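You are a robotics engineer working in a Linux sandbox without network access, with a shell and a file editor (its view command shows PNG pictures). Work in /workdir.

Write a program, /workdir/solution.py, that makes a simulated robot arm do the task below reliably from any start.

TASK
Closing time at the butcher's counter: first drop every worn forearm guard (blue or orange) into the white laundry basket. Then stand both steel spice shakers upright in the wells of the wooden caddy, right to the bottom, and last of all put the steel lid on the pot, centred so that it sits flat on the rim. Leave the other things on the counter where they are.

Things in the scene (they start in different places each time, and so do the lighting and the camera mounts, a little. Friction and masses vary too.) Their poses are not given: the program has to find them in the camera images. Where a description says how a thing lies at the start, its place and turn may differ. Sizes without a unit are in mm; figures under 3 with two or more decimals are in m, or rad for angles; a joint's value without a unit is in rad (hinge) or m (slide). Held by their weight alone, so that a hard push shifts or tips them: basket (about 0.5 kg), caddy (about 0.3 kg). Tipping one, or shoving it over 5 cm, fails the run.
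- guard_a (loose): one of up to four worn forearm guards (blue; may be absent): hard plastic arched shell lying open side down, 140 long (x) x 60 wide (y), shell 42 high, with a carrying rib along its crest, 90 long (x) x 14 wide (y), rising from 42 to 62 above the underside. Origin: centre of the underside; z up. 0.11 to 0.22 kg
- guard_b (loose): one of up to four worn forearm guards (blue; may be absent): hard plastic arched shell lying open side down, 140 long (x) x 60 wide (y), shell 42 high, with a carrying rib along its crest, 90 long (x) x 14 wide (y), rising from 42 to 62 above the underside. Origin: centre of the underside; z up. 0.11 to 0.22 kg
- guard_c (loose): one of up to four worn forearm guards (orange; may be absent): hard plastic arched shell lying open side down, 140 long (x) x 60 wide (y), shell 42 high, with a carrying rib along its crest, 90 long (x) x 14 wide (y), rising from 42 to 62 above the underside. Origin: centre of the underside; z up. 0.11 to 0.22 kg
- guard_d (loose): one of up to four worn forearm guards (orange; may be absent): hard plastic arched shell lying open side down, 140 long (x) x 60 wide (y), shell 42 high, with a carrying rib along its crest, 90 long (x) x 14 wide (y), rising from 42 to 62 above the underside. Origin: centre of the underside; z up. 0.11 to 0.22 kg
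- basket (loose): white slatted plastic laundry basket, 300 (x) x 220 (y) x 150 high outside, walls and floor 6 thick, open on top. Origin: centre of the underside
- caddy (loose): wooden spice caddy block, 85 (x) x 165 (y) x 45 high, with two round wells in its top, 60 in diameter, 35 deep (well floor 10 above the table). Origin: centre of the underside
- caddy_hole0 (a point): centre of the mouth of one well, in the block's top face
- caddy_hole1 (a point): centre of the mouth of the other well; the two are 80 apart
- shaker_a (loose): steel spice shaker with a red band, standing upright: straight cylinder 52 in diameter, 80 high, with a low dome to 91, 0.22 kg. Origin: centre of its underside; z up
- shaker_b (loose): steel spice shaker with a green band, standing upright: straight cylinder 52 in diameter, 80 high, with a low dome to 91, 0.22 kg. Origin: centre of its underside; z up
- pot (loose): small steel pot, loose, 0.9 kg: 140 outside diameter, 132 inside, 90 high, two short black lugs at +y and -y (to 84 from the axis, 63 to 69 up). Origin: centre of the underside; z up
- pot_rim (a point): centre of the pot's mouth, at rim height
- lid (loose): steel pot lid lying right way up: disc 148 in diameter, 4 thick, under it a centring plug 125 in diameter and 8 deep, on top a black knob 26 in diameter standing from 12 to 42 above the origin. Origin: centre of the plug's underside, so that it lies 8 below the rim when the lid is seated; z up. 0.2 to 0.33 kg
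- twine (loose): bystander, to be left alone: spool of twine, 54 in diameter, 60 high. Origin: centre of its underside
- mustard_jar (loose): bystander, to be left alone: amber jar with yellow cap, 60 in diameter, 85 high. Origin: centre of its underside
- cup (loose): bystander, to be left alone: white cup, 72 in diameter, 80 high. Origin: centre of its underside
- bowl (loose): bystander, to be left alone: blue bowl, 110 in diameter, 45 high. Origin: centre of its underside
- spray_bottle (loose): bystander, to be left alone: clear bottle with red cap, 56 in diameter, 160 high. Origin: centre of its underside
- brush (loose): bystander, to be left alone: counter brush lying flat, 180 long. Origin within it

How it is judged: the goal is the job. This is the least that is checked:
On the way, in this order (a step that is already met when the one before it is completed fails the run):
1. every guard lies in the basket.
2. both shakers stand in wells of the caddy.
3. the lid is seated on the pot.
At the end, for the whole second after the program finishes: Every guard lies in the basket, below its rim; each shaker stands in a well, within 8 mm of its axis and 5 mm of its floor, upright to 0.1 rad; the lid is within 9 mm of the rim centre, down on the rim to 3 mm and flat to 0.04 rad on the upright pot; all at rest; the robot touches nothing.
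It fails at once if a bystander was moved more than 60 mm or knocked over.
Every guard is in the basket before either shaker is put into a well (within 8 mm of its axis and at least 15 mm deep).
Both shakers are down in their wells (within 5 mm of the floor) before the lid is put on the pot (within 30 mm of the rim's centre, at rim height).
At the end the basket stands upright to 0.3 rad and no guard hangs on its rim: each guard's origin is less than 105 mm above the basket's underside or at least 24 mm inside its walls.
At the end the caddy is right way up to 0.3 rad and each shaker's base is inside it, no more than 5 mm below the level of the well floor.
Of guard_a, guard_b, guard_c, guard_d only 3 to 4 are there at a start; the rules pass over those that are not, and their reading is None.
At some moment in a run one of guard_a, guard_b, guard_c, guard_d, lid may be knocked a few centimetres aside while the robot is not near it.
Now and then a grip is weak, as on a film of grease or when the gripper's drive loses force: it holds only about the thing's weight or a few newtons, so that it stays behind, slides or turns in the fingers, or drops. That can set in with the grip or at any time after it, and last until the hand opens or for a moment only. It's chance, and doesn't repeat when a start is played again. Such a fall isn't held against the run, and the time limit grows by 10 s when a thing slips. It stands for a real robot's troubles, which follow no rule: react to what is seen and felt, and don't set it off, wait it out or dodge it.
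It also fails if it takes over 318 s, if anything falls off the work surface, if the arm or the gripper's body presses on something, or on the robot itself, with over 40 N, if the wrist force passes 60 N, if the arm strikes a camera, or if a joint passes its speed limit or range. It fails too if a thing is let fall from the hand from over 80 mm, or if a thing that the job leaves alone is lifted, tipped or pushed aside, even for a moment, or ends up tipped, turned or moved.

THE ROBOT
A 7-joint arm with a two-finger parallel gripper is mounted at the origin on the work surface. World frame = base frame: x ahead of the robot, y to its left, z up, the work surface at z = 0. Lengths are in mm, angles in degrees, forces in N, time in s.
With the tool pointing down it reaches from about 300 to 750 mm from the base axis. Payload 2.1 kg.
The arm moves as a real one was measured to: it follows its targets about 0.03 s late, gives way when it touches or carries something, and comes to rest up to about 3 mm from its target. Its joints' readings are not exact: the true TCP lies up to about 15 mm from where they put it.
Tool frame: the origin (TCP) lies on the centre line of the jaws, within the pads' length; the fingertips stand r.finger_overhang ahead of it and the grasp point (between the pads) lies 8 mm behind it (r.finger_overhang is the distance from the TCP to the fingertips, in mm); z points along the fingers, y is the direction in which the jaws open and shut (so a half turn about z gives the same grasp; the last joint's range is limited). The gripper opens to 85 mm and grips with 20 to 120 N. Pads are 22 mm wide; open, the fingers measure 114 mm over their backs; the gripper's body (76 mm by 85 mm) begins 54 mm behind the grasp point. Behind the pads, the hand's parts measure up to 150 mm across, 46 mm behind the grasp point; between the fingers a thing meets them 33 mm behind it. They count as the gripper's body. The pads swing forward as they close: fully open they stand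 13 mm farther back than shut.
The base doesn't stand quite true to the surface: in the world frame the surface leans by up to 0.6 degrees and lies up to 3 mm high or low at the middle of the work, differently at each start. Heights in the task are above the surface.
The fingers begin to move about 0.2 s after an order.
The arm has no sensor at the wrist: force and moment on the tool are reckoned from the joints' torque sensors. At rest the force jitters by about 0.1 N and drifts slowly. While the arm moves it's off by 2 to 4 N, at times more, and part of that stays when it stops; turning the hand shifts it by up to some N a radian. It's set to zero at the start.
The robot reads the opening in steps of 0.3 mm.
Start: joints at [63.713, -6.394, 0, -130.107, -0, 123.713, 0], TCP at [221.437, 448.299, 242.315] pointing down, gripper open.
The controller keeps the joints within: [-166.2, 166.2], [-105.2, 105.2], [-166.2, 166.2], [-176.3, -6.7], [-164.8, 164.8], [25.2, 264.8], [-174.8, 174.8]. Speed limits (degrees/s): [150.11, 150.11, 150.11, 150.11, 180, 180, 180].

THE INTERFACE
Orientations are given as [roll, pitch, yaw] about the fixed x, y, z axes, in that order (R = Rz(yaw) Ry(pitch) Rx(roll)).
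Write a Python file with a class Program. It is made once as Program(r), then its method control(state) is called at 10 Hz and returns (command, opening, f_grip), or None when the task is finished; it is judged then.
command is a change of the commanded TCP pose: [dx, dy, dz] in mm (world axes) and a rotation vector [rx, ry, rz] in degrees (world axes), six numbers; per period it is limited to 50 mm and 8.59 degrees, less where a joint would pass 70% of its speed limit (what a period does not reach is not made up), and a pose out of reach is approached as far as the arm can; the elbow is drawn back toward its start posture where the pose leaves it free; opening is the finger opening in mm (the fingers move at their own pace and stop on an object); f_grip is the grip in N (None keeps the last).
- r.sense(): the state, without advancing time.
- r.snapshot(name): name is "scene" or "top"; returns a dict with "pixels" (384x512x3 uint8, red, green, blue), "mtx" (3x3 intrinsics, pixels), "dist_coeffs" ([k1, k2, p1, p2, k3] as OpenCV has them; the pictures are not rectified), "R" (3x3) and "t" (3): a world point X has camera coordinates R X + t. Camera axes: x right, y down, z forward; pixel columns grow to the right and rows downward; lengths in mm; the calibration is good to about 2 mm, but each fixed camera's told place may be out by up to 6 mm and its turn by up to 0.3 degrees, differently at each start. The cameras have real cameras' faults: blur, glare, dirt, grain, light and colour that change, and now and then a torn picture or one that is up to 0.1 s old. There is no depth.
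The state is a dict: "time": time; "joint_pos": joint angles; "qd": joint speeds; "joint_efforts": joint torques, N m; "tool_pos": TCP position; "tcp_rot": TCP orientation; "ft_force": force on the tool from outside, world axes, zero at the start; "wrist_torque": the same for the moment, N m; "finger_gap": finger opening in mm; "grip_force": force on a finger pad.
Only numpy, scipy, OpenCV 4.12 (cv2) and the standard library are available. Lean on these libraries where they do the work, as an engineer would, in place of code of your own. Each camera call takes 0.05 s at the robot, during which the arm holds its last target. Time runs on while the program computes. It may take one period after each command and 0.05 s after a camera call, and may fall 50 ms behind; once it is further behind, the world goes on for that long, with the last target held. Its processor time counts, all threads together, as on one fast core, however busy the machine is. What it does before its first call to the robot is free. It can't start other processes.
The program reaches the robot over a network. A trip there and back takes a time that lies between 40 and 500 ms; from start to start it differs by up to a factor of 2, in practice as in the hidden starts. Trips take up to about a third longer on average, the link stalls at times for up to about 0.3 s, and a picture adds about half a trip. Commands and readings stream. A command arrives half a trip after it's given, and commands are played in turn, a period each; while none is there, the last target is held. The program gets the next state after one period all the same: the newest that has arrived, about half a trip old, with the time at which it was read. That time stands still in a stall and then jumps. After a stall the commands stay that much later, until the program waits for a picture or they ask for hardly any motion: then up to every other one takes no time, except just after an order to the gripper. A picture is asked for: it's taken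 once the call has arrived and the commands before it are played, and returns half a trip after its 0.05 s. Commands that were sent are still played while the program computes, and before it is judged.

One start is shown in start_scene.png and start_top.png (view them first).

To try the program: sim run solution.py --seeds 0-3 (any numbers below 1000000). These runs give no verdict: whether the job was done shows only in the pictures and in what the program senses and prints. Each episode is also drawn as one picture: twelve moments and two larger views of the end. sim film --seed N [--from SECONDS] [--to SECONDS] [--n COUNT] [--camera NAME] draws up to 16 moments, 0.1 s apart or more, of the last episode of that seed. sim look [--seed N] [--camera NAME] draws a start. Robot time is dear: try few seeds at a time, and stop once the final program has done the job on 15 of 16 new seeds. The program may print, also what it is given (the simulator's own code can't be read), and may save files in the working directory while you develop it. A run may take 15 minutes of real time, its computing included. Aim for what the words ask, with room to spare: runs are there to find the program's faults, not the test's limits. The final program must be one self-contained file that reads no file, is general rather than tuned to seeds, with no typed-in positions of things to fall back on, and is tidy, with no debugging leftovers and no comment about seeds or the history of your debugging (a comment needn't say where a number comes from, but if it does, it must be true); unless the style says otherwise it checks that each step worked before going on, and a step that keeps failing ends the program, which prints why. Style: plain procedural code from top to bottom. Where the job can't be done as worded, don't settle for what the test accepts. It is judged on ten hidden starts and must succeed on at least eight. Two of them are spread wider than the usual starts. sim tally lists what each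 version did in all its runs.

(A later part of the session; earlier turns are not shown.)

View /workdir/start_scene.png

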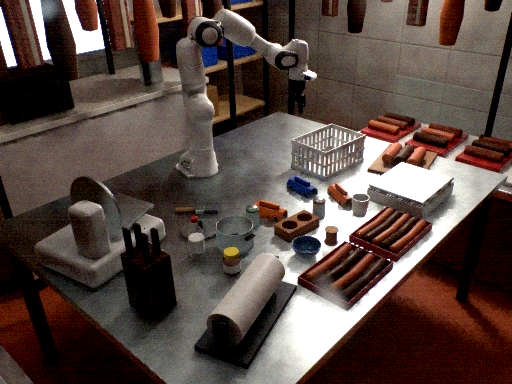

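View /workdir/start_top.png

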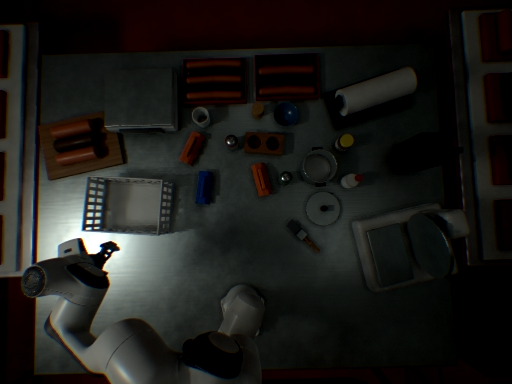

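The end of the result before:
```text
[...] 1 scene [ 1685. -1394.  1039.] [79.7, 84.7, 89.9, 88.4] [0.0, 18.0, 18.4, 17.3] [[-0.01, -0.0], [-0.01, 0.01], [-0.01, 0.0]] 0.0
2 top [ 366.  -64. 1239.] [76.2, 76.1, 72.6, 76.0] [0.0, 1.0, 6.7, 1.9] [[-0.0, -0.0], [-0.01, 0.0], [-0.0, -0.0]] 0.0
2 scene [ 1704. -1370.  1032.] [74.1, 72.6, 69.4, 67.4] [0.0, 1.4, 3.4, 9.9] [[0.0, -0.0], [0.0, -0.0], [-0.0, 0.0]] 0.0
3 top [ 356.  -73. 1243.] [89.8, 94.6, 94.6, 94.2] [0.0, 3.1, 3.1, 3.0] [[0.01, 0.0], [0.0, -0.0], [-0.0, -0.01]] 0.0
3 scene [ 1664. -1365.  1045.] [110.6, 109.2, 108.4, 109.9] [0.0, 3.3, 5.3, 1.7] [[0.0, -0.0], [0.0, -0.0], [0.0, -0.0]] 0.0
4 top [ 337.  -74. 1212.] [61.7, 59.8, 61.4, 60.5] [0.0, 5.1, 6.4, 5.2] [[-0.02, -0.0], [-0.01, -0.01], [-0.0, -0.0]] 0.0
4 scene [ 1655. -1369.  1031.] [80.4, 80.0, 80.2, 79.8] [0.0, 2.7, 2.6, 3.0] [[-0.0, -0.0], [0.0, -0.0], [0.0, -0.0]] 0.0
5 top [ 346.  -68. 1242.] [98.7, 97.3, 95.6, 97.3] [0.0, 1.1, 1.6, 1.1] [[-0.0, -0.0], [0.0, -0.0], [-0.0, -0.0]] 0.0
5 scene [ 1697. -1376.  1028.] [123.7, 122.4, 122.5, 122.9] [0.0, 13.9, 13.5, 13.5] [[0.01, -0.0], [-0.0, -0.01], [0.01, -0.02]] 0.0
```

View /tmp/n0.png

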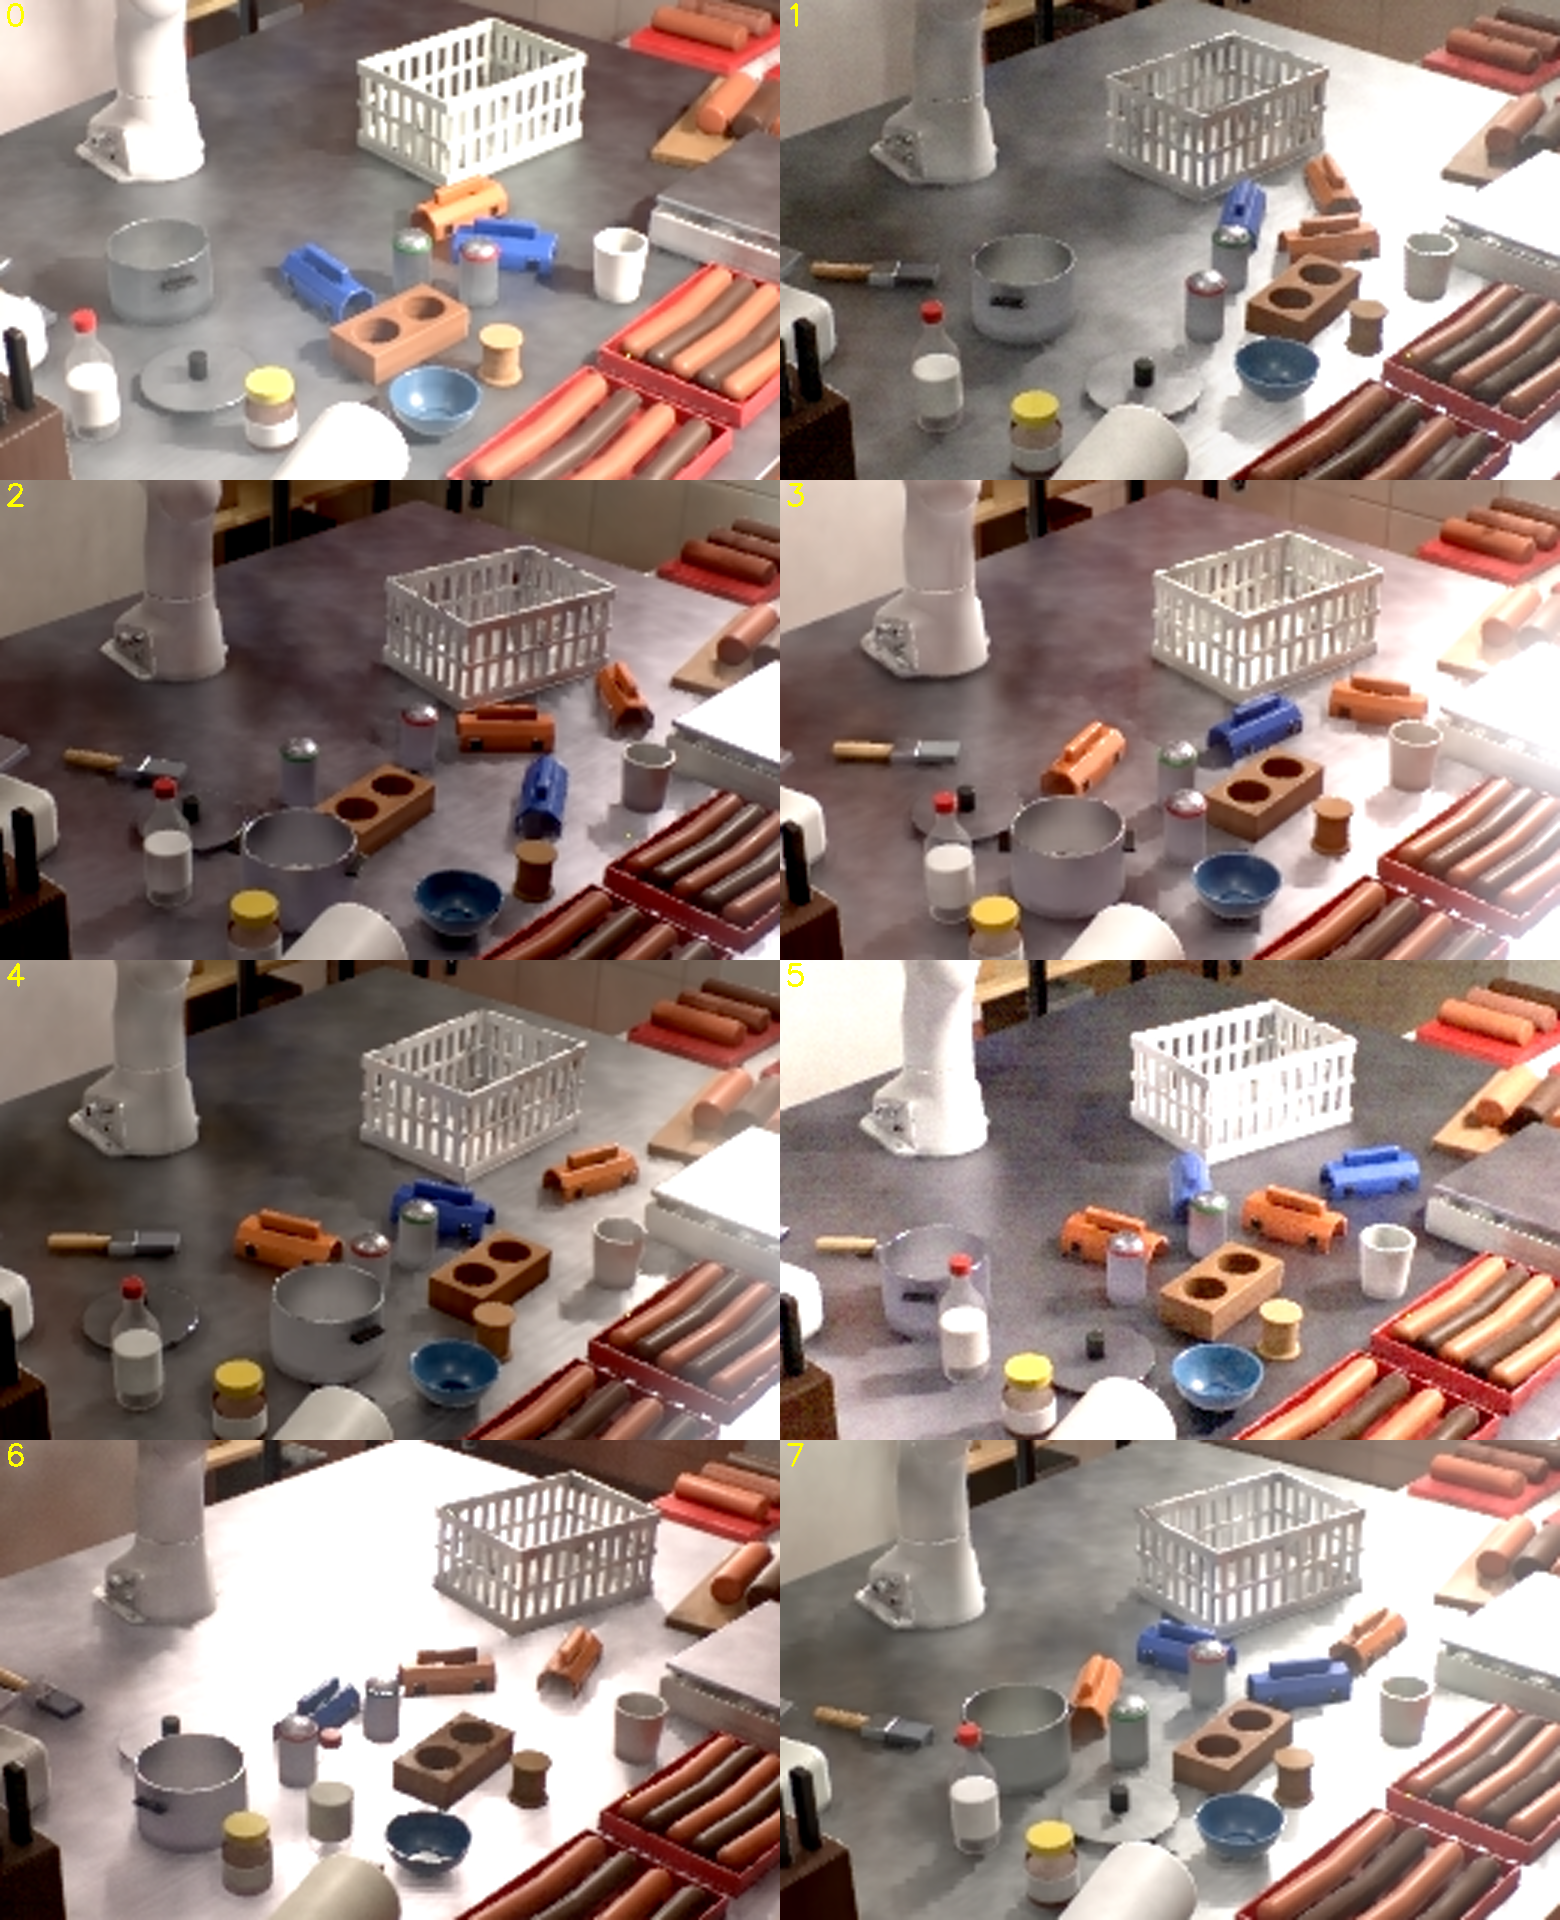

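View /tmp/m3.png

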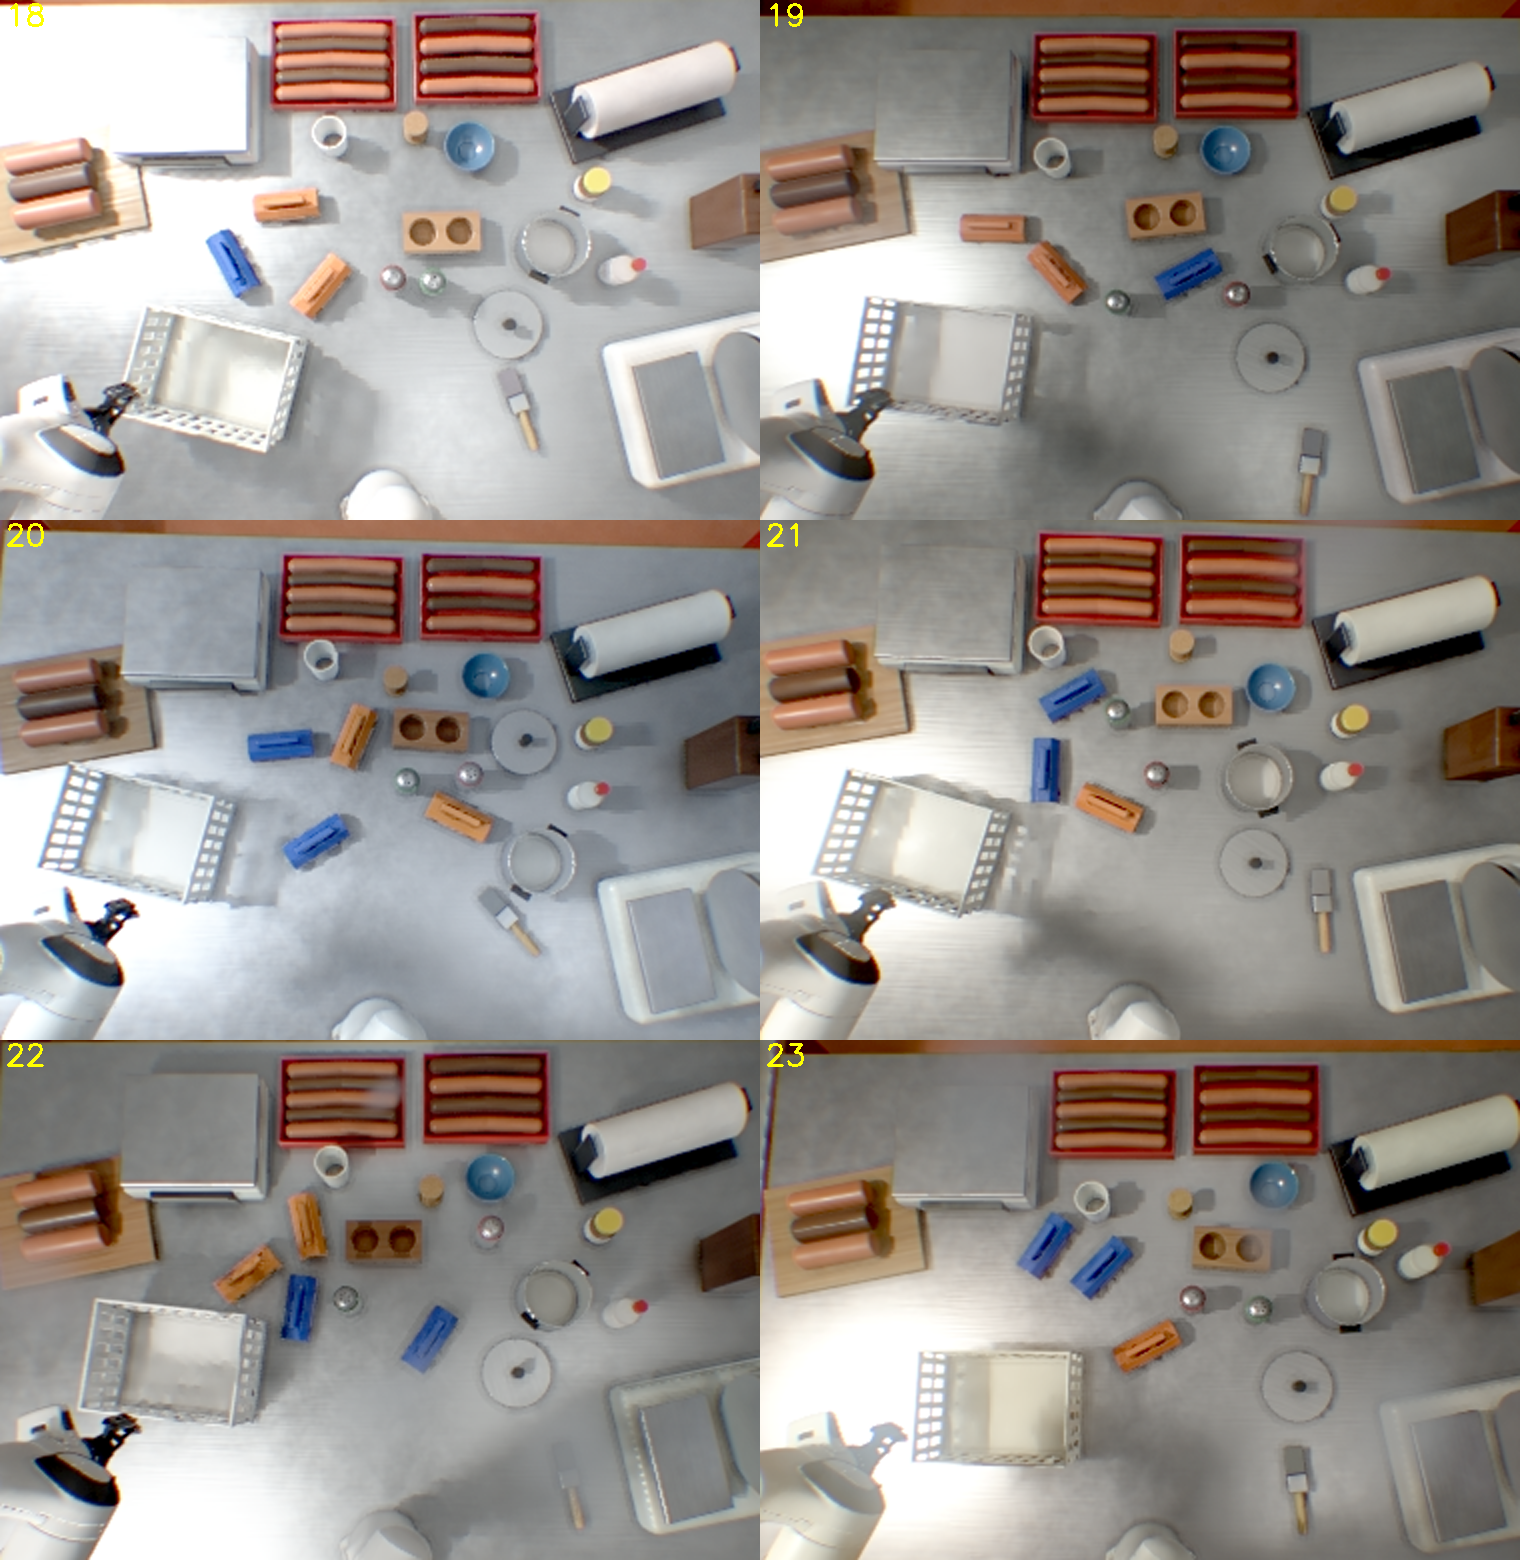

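```bash
cd /workdir; cat > dev/exp1.py <<'E'
import numpy as np, pickle, time
from scipy.spatial.transform import Rotation as Rot
def down(yaw,tilt=0,tdir=0):
    t=np.radians(tdir)
    return Rot.from_rotvec(np.radians(tilt)*np.array([np.sin(t),-np.cos(t),0]))*Rot.from_euler('xyz',[180,0,yaw],degrees=True)
class Program:
    def __init__(s, r):
        s.r=r; s.g=None; s.log=[]; s.pics=[]; s.open=0
    def control(s, st):
        s.st=st
        if s.g is None:
            s.p=st['tool_pos'].copy(); s.R=Rot.from_euler('xyz',st['tcp_rot'],degrees=True); s.g=s.main()
        c=next(s.g,None)
        s.log.append((st,s.p.copy(),s.R.as_rotvec(),s.open))
        if c is None:
            pickle.dump((s.log,s.pics),open('/workdir/dev/data/e1_%d.pkl'%int(time.time()*1000),'wb')); return None
        return c,s.open,40
    def step(s,p,R):
        c=np.r_[p-s.p,(R*s.R.inv()).as_rotvec(degrees=True)]; s.p=np.array(p,float); s.R=R
        yield c
    def move(s,p,R,v=300,w=60):
        p0,R0=s.p.copy(),s.R; rv=(R*R0.inv()).as_rotvec(); p=np.array(p,float)
        n=int(max(np.linalg.norm(p-p0)/v,np.degrees(np.linalg.norm(rv))/w)*15.7+3)
        for i in range(1,n+1):
            u=(1-np.cos(np.pi*i/n))/2
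            yield from s.step(p0+u*(p-p0),Rot.from_rotvec(u*rv)*R0)
    def wait(s,n):
        for i in range(n): yield from s.step(s.p,s.R)
    def pic(s):
        yield from s.wait(6)
        s.pics.append((s.st,s.r.snapshot('top'),s.r.snapshot('scene')))
        yield from s.wait(1)
    def main(s):
        yield from s.pic()
        yield from s.move([330,0,250],down(0))
        yield from s.move([300,0,40],down(0))
        yield from s.pic()
        f0=s.st['ft_force'][2]
        while s.st['ft_force'][2]-f0<8 and s.p[2]>-20:
            yield from s.step(s.p-[0,0,1.0],s.R)
        yield from s.wait(8)
        yield from s.move([300,0,200],down(0))
        for p,R in [([520,0,200],down(0)),([520,0,200],down(0,35,0)),([520,0,200],down(90,35,0)),([480,150,200],down(0,25,90)),([480,-200,200],down(0,25,-90)),([480,-200,200],down(0,35,90))]:
            yield from s.move(p,R); yield from s.pic()
        s.open=85; yield from s.wait(8); yield from s.pic()
        yield from s.move([480,-200,200],down(0)); yield from s.pic()
E
time sim run dev/exp1.py --seeds 3 --film; ls dev/data pics
```

```text
seed 3: ran (37.21 s)
  peaks (forces smoothed over 0.04 s; joint_speed as a share of its limit): {'wrist_N': 20.7, 'joint_speed': 0.43}
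seed 3 drawn, picture: /workdir/pics/film_25_3.png
1 run
dev/data:
e1_1799221339800.pkl
s0.pkl
s1.pkl
s10.pkl
s11.pkl
s12.pkl
s13.pkl
s14.pkl
s15.pkl
s16.pkl
s17.pkl
s18.pkl
s19.pkl
s2.pkl
s20.pkl
s21.pkl
s22.pkl
s23.pkl
s3.pkl
s4.pkl
s5.pkl
s6.pkl
s7.pkl
s8.pkl
s9.pkl

pics:
film_25_3.png
look_1.png

real	0m28.609s
user	0m0.020s
sys	0m0.008s
```

```bash
cd /workdir/dev; mv data/e1_*.pkl data/e1.pkl; cat > a1.py <<'E'
import pickle,numpy as np,cv2
np.set_printoptions(precision=2,suppress=True,linewidth=200)
log,pics=pickle.load(open('data/e1.pkl','rb'))
for i,(st,p,R,o) in enumerate(log):
    if i<135 and (i%2==0 or i>85) or i>len(log)-45 and i%2==0: print(i,round(st['time'],2),p,st['tool_pos']-p,st['ft_force'],st['wrist_torque'],round(st['finger_gap'],1),round(st['grip_force'],1))
def proj(c,X):
    return cv2.projectPoints(np.array(X,float).reshape(-1,3),cv2.Rodrigues(c['R'])[0],c['t'],c['mtx'],np.array(c['dist_coeffs']))[0].reshape(-1,2)
from scipy.spatial.transform import Rotation as Rot
ims=[]
for st,*cs in pics:
    col=[]
    for c in cs:
        tip=st['tool_pos']+Rot.from_euler('xyz',st['tcp_rot'],degrees=True).apply([0,0,11])
        u=proj(c,tip)[0]
        im=cv2.getRectSubPix(c['pixels'],(75,75),tuple(np.round(u)))
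        im=cv2.resize((255*(im/255.)**.7).astype('uint8')[...,::-1],None,fx=4,fy=4,interpolation=cv2.INTER_CUBIC)
        cv2.circle(im,tuple(((u-np.round(u)+37.5)*4).astype(int)),2,(0,255,0),-1)
        col.append(im)
    ims.append(np.vstack(col))
cv2.imwrite('/tmp/a.png',np.vstack([np.hstack(ims[:5]),np.hstack(ims[5:10])]))
E
python3 a1.py
```

View /tmp/a.png

View /workdir/pics/film_25_3.png

```text
0 0.0 [221.21 447.52 241.66] [0. 0. 0.] [0. 0. 0.] [-0. -0. -0.] 85.4 0.0
2 0.14 [221.21 447.52 241.66] [-0. -0.  0.] [-0.2  -0.06 -0.08] [-0.    0.01 -0.  ] 85.4 0.0
4 0.33 [221.21 447.52 241.66] [-0. -0. -0.] [ 0.02 -0.11  0.17] [-0.01  0.   -0.01] 77.6 0.0
6 0.54 [221.21 447.52 241.66] [ 0. -0. -0.] [ 0.12 -0.16 -0.04] [-0.01 -0.   -0.01] 47.9 0.0
8 1.23 [222.68 441.49 241.78] [-1.47  6.03 -0.11] [ 0.1  -0.78 -0.64] [-0.07  0.01 -0.02] 0.0 0.0
10 1.43 [227.   423.72 242.11] [-4.95 23.03 -0.59] [-0.09  0.03 -1.25] [-0.02  0.05 -0.02] 0.0 0.0
12 1.62 [233.94 395.17 242.64] [-8.32 39.22 -1.18] [-1.14  0.58 -3.25] [-0.04  0.16  0.03] 0.0 0.0
14 1.83 [243.12 357.38 243.34] [-11.49  51.36  -0.66] [-0.81  0.78 -2.44] [0.01 0.12 0.03] 0.0 0.0
16 2.03 [254.06 312.39 244.18] [-13.51  62.01  -1.01] [-0.16  0.76 -2.63] [0.01 0.09 0.01] 0.0 0.0
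18 2.23 [266.16 262.62 245.11] [-15.43  71.26  -1.31] [-0.37  2.2  -1.82] [0.12 0.07 0.07] 0.0 0.0
20 2.42 [278.77 210.75 246.07] [-16.29  74.84  -1.18] [-0.23 -0.33 -3.4 ] [-0.06  0.13 -0.02] 0.0 0.0
22 2.62 [291.21 159.59 247.03] [-16.43  74.41  -1.18] [-1.48 -0.07 -1.66] [-0.    0.15  0.01] 0.0 0.0
24 2.81 [302.8  111.88 247.92] [-16.67  74.41  -1.14] [ 0.25 -1.79 -2.3 ] [-0.12  0.06 -0.07] 0.0 0.0
26 3.02 [312.93  70.21 248.69] [-13.96  62.16  -0.94] [ 0.62 -0.35 -2.68] [-0.01  0.05 -0.01] 0.0 0.0
28 3.23 [321.05  36.81 249.31] [-11.42  51.1   -0.8 ] [-0.85 -2.27 -3.  ] [-0.12  0.15 -0.08] 0.0 0.0
30 3.42 [326.72  13.49 249.75] [-8.74 37.16 -1.32] [-0.62 -0.62 -1.75] [-0.02  0.07 -0.02] 0.0 0.0
32 3.63 [329.63   1.51 249.97] [-5.63 20.47 -0.03] [-1.03 -2.31 -3.69] [-0.11  0.17 -0.08] 0.0 0.0
34 3.8 [329.62   0.   247.37] [-2.02  6.91  2.5 ] [-0.36 -0.5  -2.33] [ 0.02  0.07 -0.01] 0.0 0.0
36 4.03 [326.73   0.   227.09] [ 2.6  -0.24 22.81] [ 0.19  0.18 -1.75] [0.05 0.03 0.02] 0.0 0.0
38 4.22 [321.51   0.   190.56] [ 6.22  0.41 49.85] [-1.11 -2.95  0.66] [-0.16  0.05 -0.12] 0.0 0.0
40 4.42 [315.   0. 145.] [ 8.    0.21 65.54] [-0.28 -0.87  0.71] [-0.03 -0.03 -0.03] 0.0 0.0
42 4.62 [308.49   0.    99.44] [ 7.61  1.48 67.1 ] [-0.49  0.71 -0.24] [0.08 0.01 0.03] 0.0 0.0
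44 4.82 [303.27   0.    62.91] [ 6.17  1.43 58.52] [-0.92 -0.44  0.42] [ 0.    0.01 -0.02] 0.0 0.0
46 5.03 [300.38   0.    42.63] [ 2.97  0.26 33.59] [ 0.84 -2.47 -2.12] [-0.11 -0.03 -0.08] 0.0 0.0
48 5.23 [300.   0.  40.] [0.21 0.   8.34] [ 0.21 -0.58 -1.85] [ 0.02 -0.01 -0.02] 0.0 0.0
50 5.43 [300.   0.  40.] [-0.15  0.17 -0.31] [ 0.3  -2.83 -1.19] [-0.14 -0.03 -0.11] 0.0 0.0
52 5.62 [300.   0.  40.] [ 0.15  0.16 -0.01] [ 1.14 -2.52 -1.26] [-0.11 -0.06 -0.09] 0.0 0.0
54 5.83 [300.   0.  40.] [ 0.16  0.16 -0.01] [ 1.48 -2.56 -1.04] [-0.11 -0.09 -0.08] 0.0 0.0
56 6.53 [300.   0.  38.] [0.15 0.16 1.99] [ 1.35 -2.27 -0.99] [-0.09 -0.08 -0.08] 0.0 0.0
58 6.73 [300.   0.  36.] [0.07 0.15 3.89] [ 1.12 -1.86 -0.32] [-0.08 -0.09 -0.06] 0.0 0.0
60 6.93 [300.   0.  34.] [-0.24  0.23  3.75] [-0.73 -1.86 -1.01] [-0.08  0.05 -0.08] 0.0 0.0
62 7.13 [300.   0.  32.] [-0.39  0.3   3.71] [-0.08 -3.7  -1.17] [-0.19  0.   -0.14] 0.0 0.0
64 7.32 [300.   0.  30.] [-0.6   0.35  3.89] [-0.52 -2.59 -1.39] [-0.12  0.04 -0.11] 0.0 0.0
66 7.53 [300.   0.  28.] [-0.73  0.41  3.94] [-0.07 -2.64 -1.22] [-0.13  0.01 -0.1 ] 0.0 0.0
68 7.73 [300.   0.  26.] [-0.68  0.43  3.81] [ 0.66 -2.47 -0.24] [-0.12 -0.07 -0.08] 0.0 0.0
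70 7.93 [300.   0.  24.] [-0.68  0.45  3.84] [ 0.67 -2.09 -0.31] [-0.1  -0.07 -0.07] 0.0 0.0
72 8.13 [300.   0.  22.] [-0.67  0.47  3.83] [-0.79 -3.22 -0.73] [-0.16  0.04 -0.14] 0.0 0.0
74 8.33 [300.   0.  20.] [-0.66  0.49  3.84] [ 0.22 -3.21 -1.12] [-0.16 -0.   -0.12] 0.0 0.0
76 8.53 [300.   0.  18.] [-0.65  0.51  3.93] [-0.62 -1.82 -2.09] [-0.06  0.08 -0.07] 0.0 0.0
78 8.72 [300.   0.  16.] [-0.64  0.54  3.93] [-0.16 -0.86 -1.02] [-0.01  0.01 -0.04] 0.0 0.0
80 8.92 [300.   0.  14.] [-0.64  0.56  4.02] [-0.81 -0.92 -0.98] [-0.02  0.06 -0.04] 0.0 0.0
82 9.12 [300.   0.  12.] [-0.63  0.59  3.94] [ 0.05 -1.74 -0.23] [-0.07 -0.04 -0.06] 0.0 0.0
84 9.33 [300.   0.  10.] [-0.61  0.61  3.86] [-1.41 -1.44 -1.07] [-0.05  0.1  -0.07] 0.0 0.0
86 9.51 [300.   0.   8.] [-0.61  0.58  4.11] [ 0.27 -2.16 -0.36] [-0.1  -0.04 -0.08] 0.0 0.0
87 9.63 [300.   0.   7.] [-0.6   0.47  3.87] [ 0.24 -1.64 -0.64] [-0.05 -0.04 -0.06] 0.0 0.0
88 9.72 [300.   0.   7.] [-0.54  0.43  3.67] [-4.67 -1.32 12.8 ] [ 0.17  1.33 -0.08] 0.0 6.4
89 9.83 [300.   0.   7.] [-0.56  0.46  3.64] [-5.18 -3.03 14.34] [-0.44  1.43 -0.05] 0.0 7.4
90 9.93 [300.   0.   7.] [-0.55  0.42  3.61] [-7.   -3.12 19.29] [-0.39  1.85 -0.06] 0.0 9.7
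91 10.03 [300.   0.   7.] [-0.56  0.42  3.6 ] [-6.85 -3.04 19.61] [-0.42  1.85 -0.07] 0.0 9.8
92 10.13 [300.   0.   7.] [-0.56  0.42  3.6 ] [-6.92 -3.03 19.64] [-0.42  1.85 -0.06] 0.0 9.8
93 10.22 [300.   0.   7.] [-0.56  0.42  3.6 ] [-6.83 -3.03 19.62] [-0.43  1.86 -0.06] 0.0 9.8
94 10.33 [300.   0.   7.] [-0.56  0.42  3.6 ] [-6.86 -3.05 19.56] [-0.44  1.86 -0.06] 0.0 9.8
95 10.43 [300.   0.   7.] [-0.56  0.42  3.6 ] [-6.93 -3.06 19.55] [-0.44  1.85 -0.06] 0.0 9.8
96 10.53 [300.    0.    9.8] [-0.56  0.42  0.8 ] [-6.97 -2.98 19.55] [-0.43  1.86 -0.06] 0.0 9.8
97 10.63 [300.     0.    18.05] [-0.56  0.42 -7.45] [-6.99 -2.95 19.56] [-0.43  1.86 -0.06] 0.0 9.8
98 10.7 [300.     0.    31.27] [ -0.56   0.42 -20.67] [-6.91 -3.02 19.56] [-0.43  1.87 -0.06] 0.0 9.8
99 10.83 [300.     0.    48.68] [ -0.41   0.6  -37.58] [-1.45 -1.93 -0.76] [-0.1   0.06 -0.07] 0.0 0.0
100 10.92 [300.     0.    69.28] [  0.85   1.6  -53.95] [-1.2  -2.08 -4.06] [-0.06  0.14 -0.1 ] 0.0 0.0
101 11.03 [300.     0.    91.87] [  2.86   1.55 -59.41] [-0.45 -2.37 -5.12] [-0.08  0.16 -0.11] 0.0 0.0
102 11.08 [300.     0.   115.13] [  3.12   0.78 -72.72] [ 1.18 -1.73 -3.23] [-0.05 -0.01 -0.05] 0.0 0.0
103 11.23 [300.     0.   137.72] [  2.13   0.57 -65.06] [-0.4  -2.26 -0.97] [-0.09  0.15 -0.09] 0.0 0.0
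104 11.33 [300.     0.   158.32] [  0.87   1.27 -74.44] [ 0.09 -1.1  -5.36] [-0.01  0.11 -0.04] 0.0 0.0
105 11.42 [300.     0.   175.73] [  1.47   1.77 -76.35] [-0.37 -1.5  -5.92] [-0.02  0.15 -0.07] 0.0 0.0
106 11.53 [300.     0.   188.95] [  3.     0.9  -56.69] [-0.37 -1.82 -1.79] [-0.08  0.06 -0.09] 0.0 0.0
107 11.62 [300.    0.  197.2] [  1.33  -0.07 -43.61] [-1.11 -0.5  -1.93] [ 0.02  0.16 -0.02] 0.0 0.0
108 11.72 [300.   0. 200.] [  0.6   -0.12 -31.12] [-1.03 -2.07 -3.84] [-0.07  0.2  -0.09] 0.0 0.0
109 11.81 [302.76   0.   200.  ] [ -1.64  -0.32 -18.13] [-0.51 -2.1  -3.8 ] [-0.07  0.17 -0.09] 0.0 0.0
110 11.93 [310.89   0.   200.  ] [-9.68 -0.65 -4.88] [ 0.49 -0.52 -2.  ] [ 0.02  0.04 -0.01] 0.0 0.0
111 12.03 [324.   0. 200.] [-23.44  -0.6    0.47] [-1.04 -1.73 -2.68] [-0.05  0.16 -0.07] 0.0 0.0
112 12.12 [341.42   0.   200.  ] [-40.86  -0.47   0.43] [-0.43 -1.67 -3.66] [-0.04  0.15 -0.07] 0.0 0.0
113 12.23 [362.27   0.   200.  ] [-56.69  -0.46   0.37] [-0.48 -3.09 -2.76] [-0.14  0.13 -0.12] 0.0 0.0
114 12.33 [385.52   0.   200.  ] [-68.17  -0.4    0.74] [-1.3  -2.3  -1.59] [-0.09  0.13 -0.11] 0.0 0.0
115 12.43 [410.   0. 200.] [-75.79  -0.21   0.51] [-2.43 -0.59 -2.4 ] [ 0.03  0.23 -0.04] 0.0 0.0
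116 12.53 [434.48   0.   200.  ] [-81.72  -0.23   0.25] [-1.1  -0.1  -1.17] [ 0.04  0.09 -0.  ] 0.0 0.0
117 12.62 [457.73   0.   200.  ] [-82.47  -0.34   0.27] [-1.99 -2.62 -1.57] [-0.11  0.16 -0.11] 0.0 0.0
118 12.73 [478.58   0.   200.  ] [-77.    -0.34   0.3 ] [-1.71 -2.41 -1.64] [-0.1   0.15 -0.11] 0.0 0.0
119 12.82 [496.   0. 200.] [-71.59  -0.31   0.11] [-0.62 -1.64 -2.45] [-0.04  0.1  -0.08] 0.0 0.0
120 12.93 [509.11   0.   200.  ] [-58.52  -0.41  -0.16] [-1.1  -0.7  -1.86] [ 0.01  0.11 -0.03] 0.0 0.0
121 12.99 [517.24   0.   200.  ] [-53.19  -0.5   -0.26] [-2.65 -0.88 -1.36] [-0.02  0.17 -0.05] 0.0 0.0
122 13.13 [520.   0. 200.] [-28.49  -0.05  -0.75] [-1.4  -2.35 -2.7 ] [-0.1   0.16 -0.11] 0.0 0.0
123 13.23 [520.   0. 200.] [-13.86   0.27  -0.65] [-0.99 -2.9  -2.16] [-0.13  0.1  -0.12] 0.0 0.0
124 13.33 [520.   0. 200.] [-4.05  0.04 -0.51] [-1.03 -0.98 -3.49] [ 0.01  0.14 -0.05] 0.0 0.0
125 13.42 [520.   0. 200.] [ 0.01 -0.09 -0.49] [-0.43 -2.43 -2.16] [-0.1   0.06 -0.1 ] 0.0 0.0
126 13.52 [520.   0. 200.] [ 0.76  0.02 -0.39] [-1.22 -1.55 -1.09] [-0.05  0.1  -0.07] 0.0 0.0
127 13.62 [520.   0. 200.] [ 0.7   0.05 -0.41] [-0.83 -1.35 -1.91] [-0.04  0.1  -0.06] 0.0 0.0
128 13.72 [520.   0. 200.] [ 0.7   0.   -0.42] [-0.67 -1.38 -1.64] [-0.04  0.06 -0.05] 0.0 0.0
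129 13.83 [520.   0. 200.] [ 0.69  0.01 -0.42] [-0.92 -1.4  -1.27] [-0.05  0.06 -0.07] 0.0 0.0
130 14.48 [520.   0. 200.] [ 0.69 -0.   -0.42] [-1.09 -0.98 -1.5 ] [-0.01  0.08 -0.04] 0.0 0.0
131 14.57 [520.   0. 200.] [ 0.69  0.03 -0.42] [-1.61 -1.02 -1.58] [-0.01  0.13 -0.06] 0.0 0.0
132 14.68 [520.   0. 200.] [ 0.75  0.1  -0.37] [-1.79 -0.86 -2.34] [-0.    0.18 -0.05] 0.0 0.0
133 14.76 [520.   0. 200.] [ 1.36  0.13 -0.07] [-1.91 -1.88 -2.38] [-0.07  0.21 -0.09] 0.0 0.0
134 14.88 [520.   0. 200.] [3.1  0.56 0.69] [-0.34 -1.47 -1.34] [-0.05  0.12 -0.07] 0.0 0.0
264 30.08 [ 480. -200.  200.] [-1.36 -0.07 -1.18] [-0.92 -1.99 -1.56] [-0.83  0.1  -0.05] 0.0 0.0
266 30.29 [ 480. -200.  200.] [-0.66 -0.29 -1.08] [-0.23 -2.14 -3.51] [-0.96  0.12 -0.07] 0.0 0.0
268 30.49 [ 480. -200.  200.] [ 0.28  0.63 -0.51] [-0.6  -2.38 -3.55] [-0.98  0.16 -0.08] 0.0 0.0
270 30.69 [ 480. -200.  200.] [ 0.22  0.78 -0.37] [-0.93 -2.22 -2.66] [-0.97  0.15 -0.06] 0.0 0.0
272 31.39 [ 480. -200.  200.] [ 0.36  0.79 -0.49] [-0.03 -1.78 -1.58] [-0.9   0.04 -0.08] 0.0 0.0
274 31.59 [ 480. -200.  200.] [ 0.46  0.9  -0.52] [-0.12 -1.66 -1.54] [-0.9   0.04 -0.08] 0.0 0.0
276 31.8 [ 480. -200.  200.] [ 0.4   0.72 -0.53] [-0.03 -2.17 -1.63] [-0.93  0.05 -0.09] 9.5 0.0
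278 32.0 [ 480. -200.  200.] [ 0.51  0.79 -0.53] [ 0.52 -1.64 -1.86] [-0.9   0.03 -0.08] 39.5 0.0
280 32.2 [ 480. -200.  200.] [ 0.51  0.7  -0.5 ] [ 0.38 -1.38 -2.32] [-0.9   0.05 -0.08] 68.9 0.0
282 32.37 [ 480. -200.  200.] [ 0.56  0.69 -0.47] [-0.25 -1.95 -2.5 ] [-0.93  0.09 -0.07] 84.8 0.0
284 32.6 [ 480. -200.  200.] [ 0.59  0.67 -0.41] [-0.51 -2.23 -2.36] [-0.94  0.1  -0.09] 85.1 0.0
286 32.79 [ 480. -200.  200.] [ 0.62  0.66 -0.35] [-0.58 -2.24 -1.91] [-0.94  0.09 -0.08] 85.1 0.0
288 33.5 [ 480. -200.  200.] [ 0.65  0.65 -0.28] [-0.23 -1.52 -2.11] [-0.9   0.08 -0.06] 85.1 0.0
290 33.7 [ 480. -200.  200.] [ 1.26 -1.   -0.71] [-0.35 -0.68 -3.4 ] [-0.86  0.12 -0.01] 85.1 0.0
292 33.89 [ 480. -200.  200.] [ 1.68 -1.48  0.43] [-0.58 -2.07 -1.94] [-0.78  0.08 -0.05] 85.1 0.0
294 34.09 [ 480. -200.  200.] [ 2.17 -0.22  1.19] [ 1.27 -2.56 -1.58] [-0.63 -0.05 -0.12] 85.1 0.0
296 34.29 [ 480. -200.  200.] [ 1.66 -0.02  0.82] [ 0.89 -2.57 -2.77] [-0.47  0.03 -0.1 ] 85.1 0.0
298 34.5 [ 480. -200.  200.] [1.55 1.94 0.65] [ 0.9  -1.89 -2.95] [-0.21  0.04 -0.1 ] 85.1 0.0
300 34.68 [ 480. -200.  200.] [ 0.66  1.1  -0.07] [ 0.51 -2.26 -2.43] [-0.16  0.03 -0.1 ] 85.1 0.0
302 34.88 [ 480. -200.  200.] [ 0.51  0.85 -0.41] [ 0.83 -1.92 -1.57] [-0.1  -0.03 -0.08] 85.1 0.0
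304 35.1 [ 480. -200.  200.] [ 0.41  0.62 -0.42] [ 0.81 -2.06 -1.66] [-0.11 -0.03 -0.07] 85.1 0.0
306 35.77 [ 480. -200.  200.] [ 0.42  0.63 -0.42] [ 0.35 -2.65 -0.9 ] [-0.15 -0.02 -0.1 ] 85.1 0.0
```

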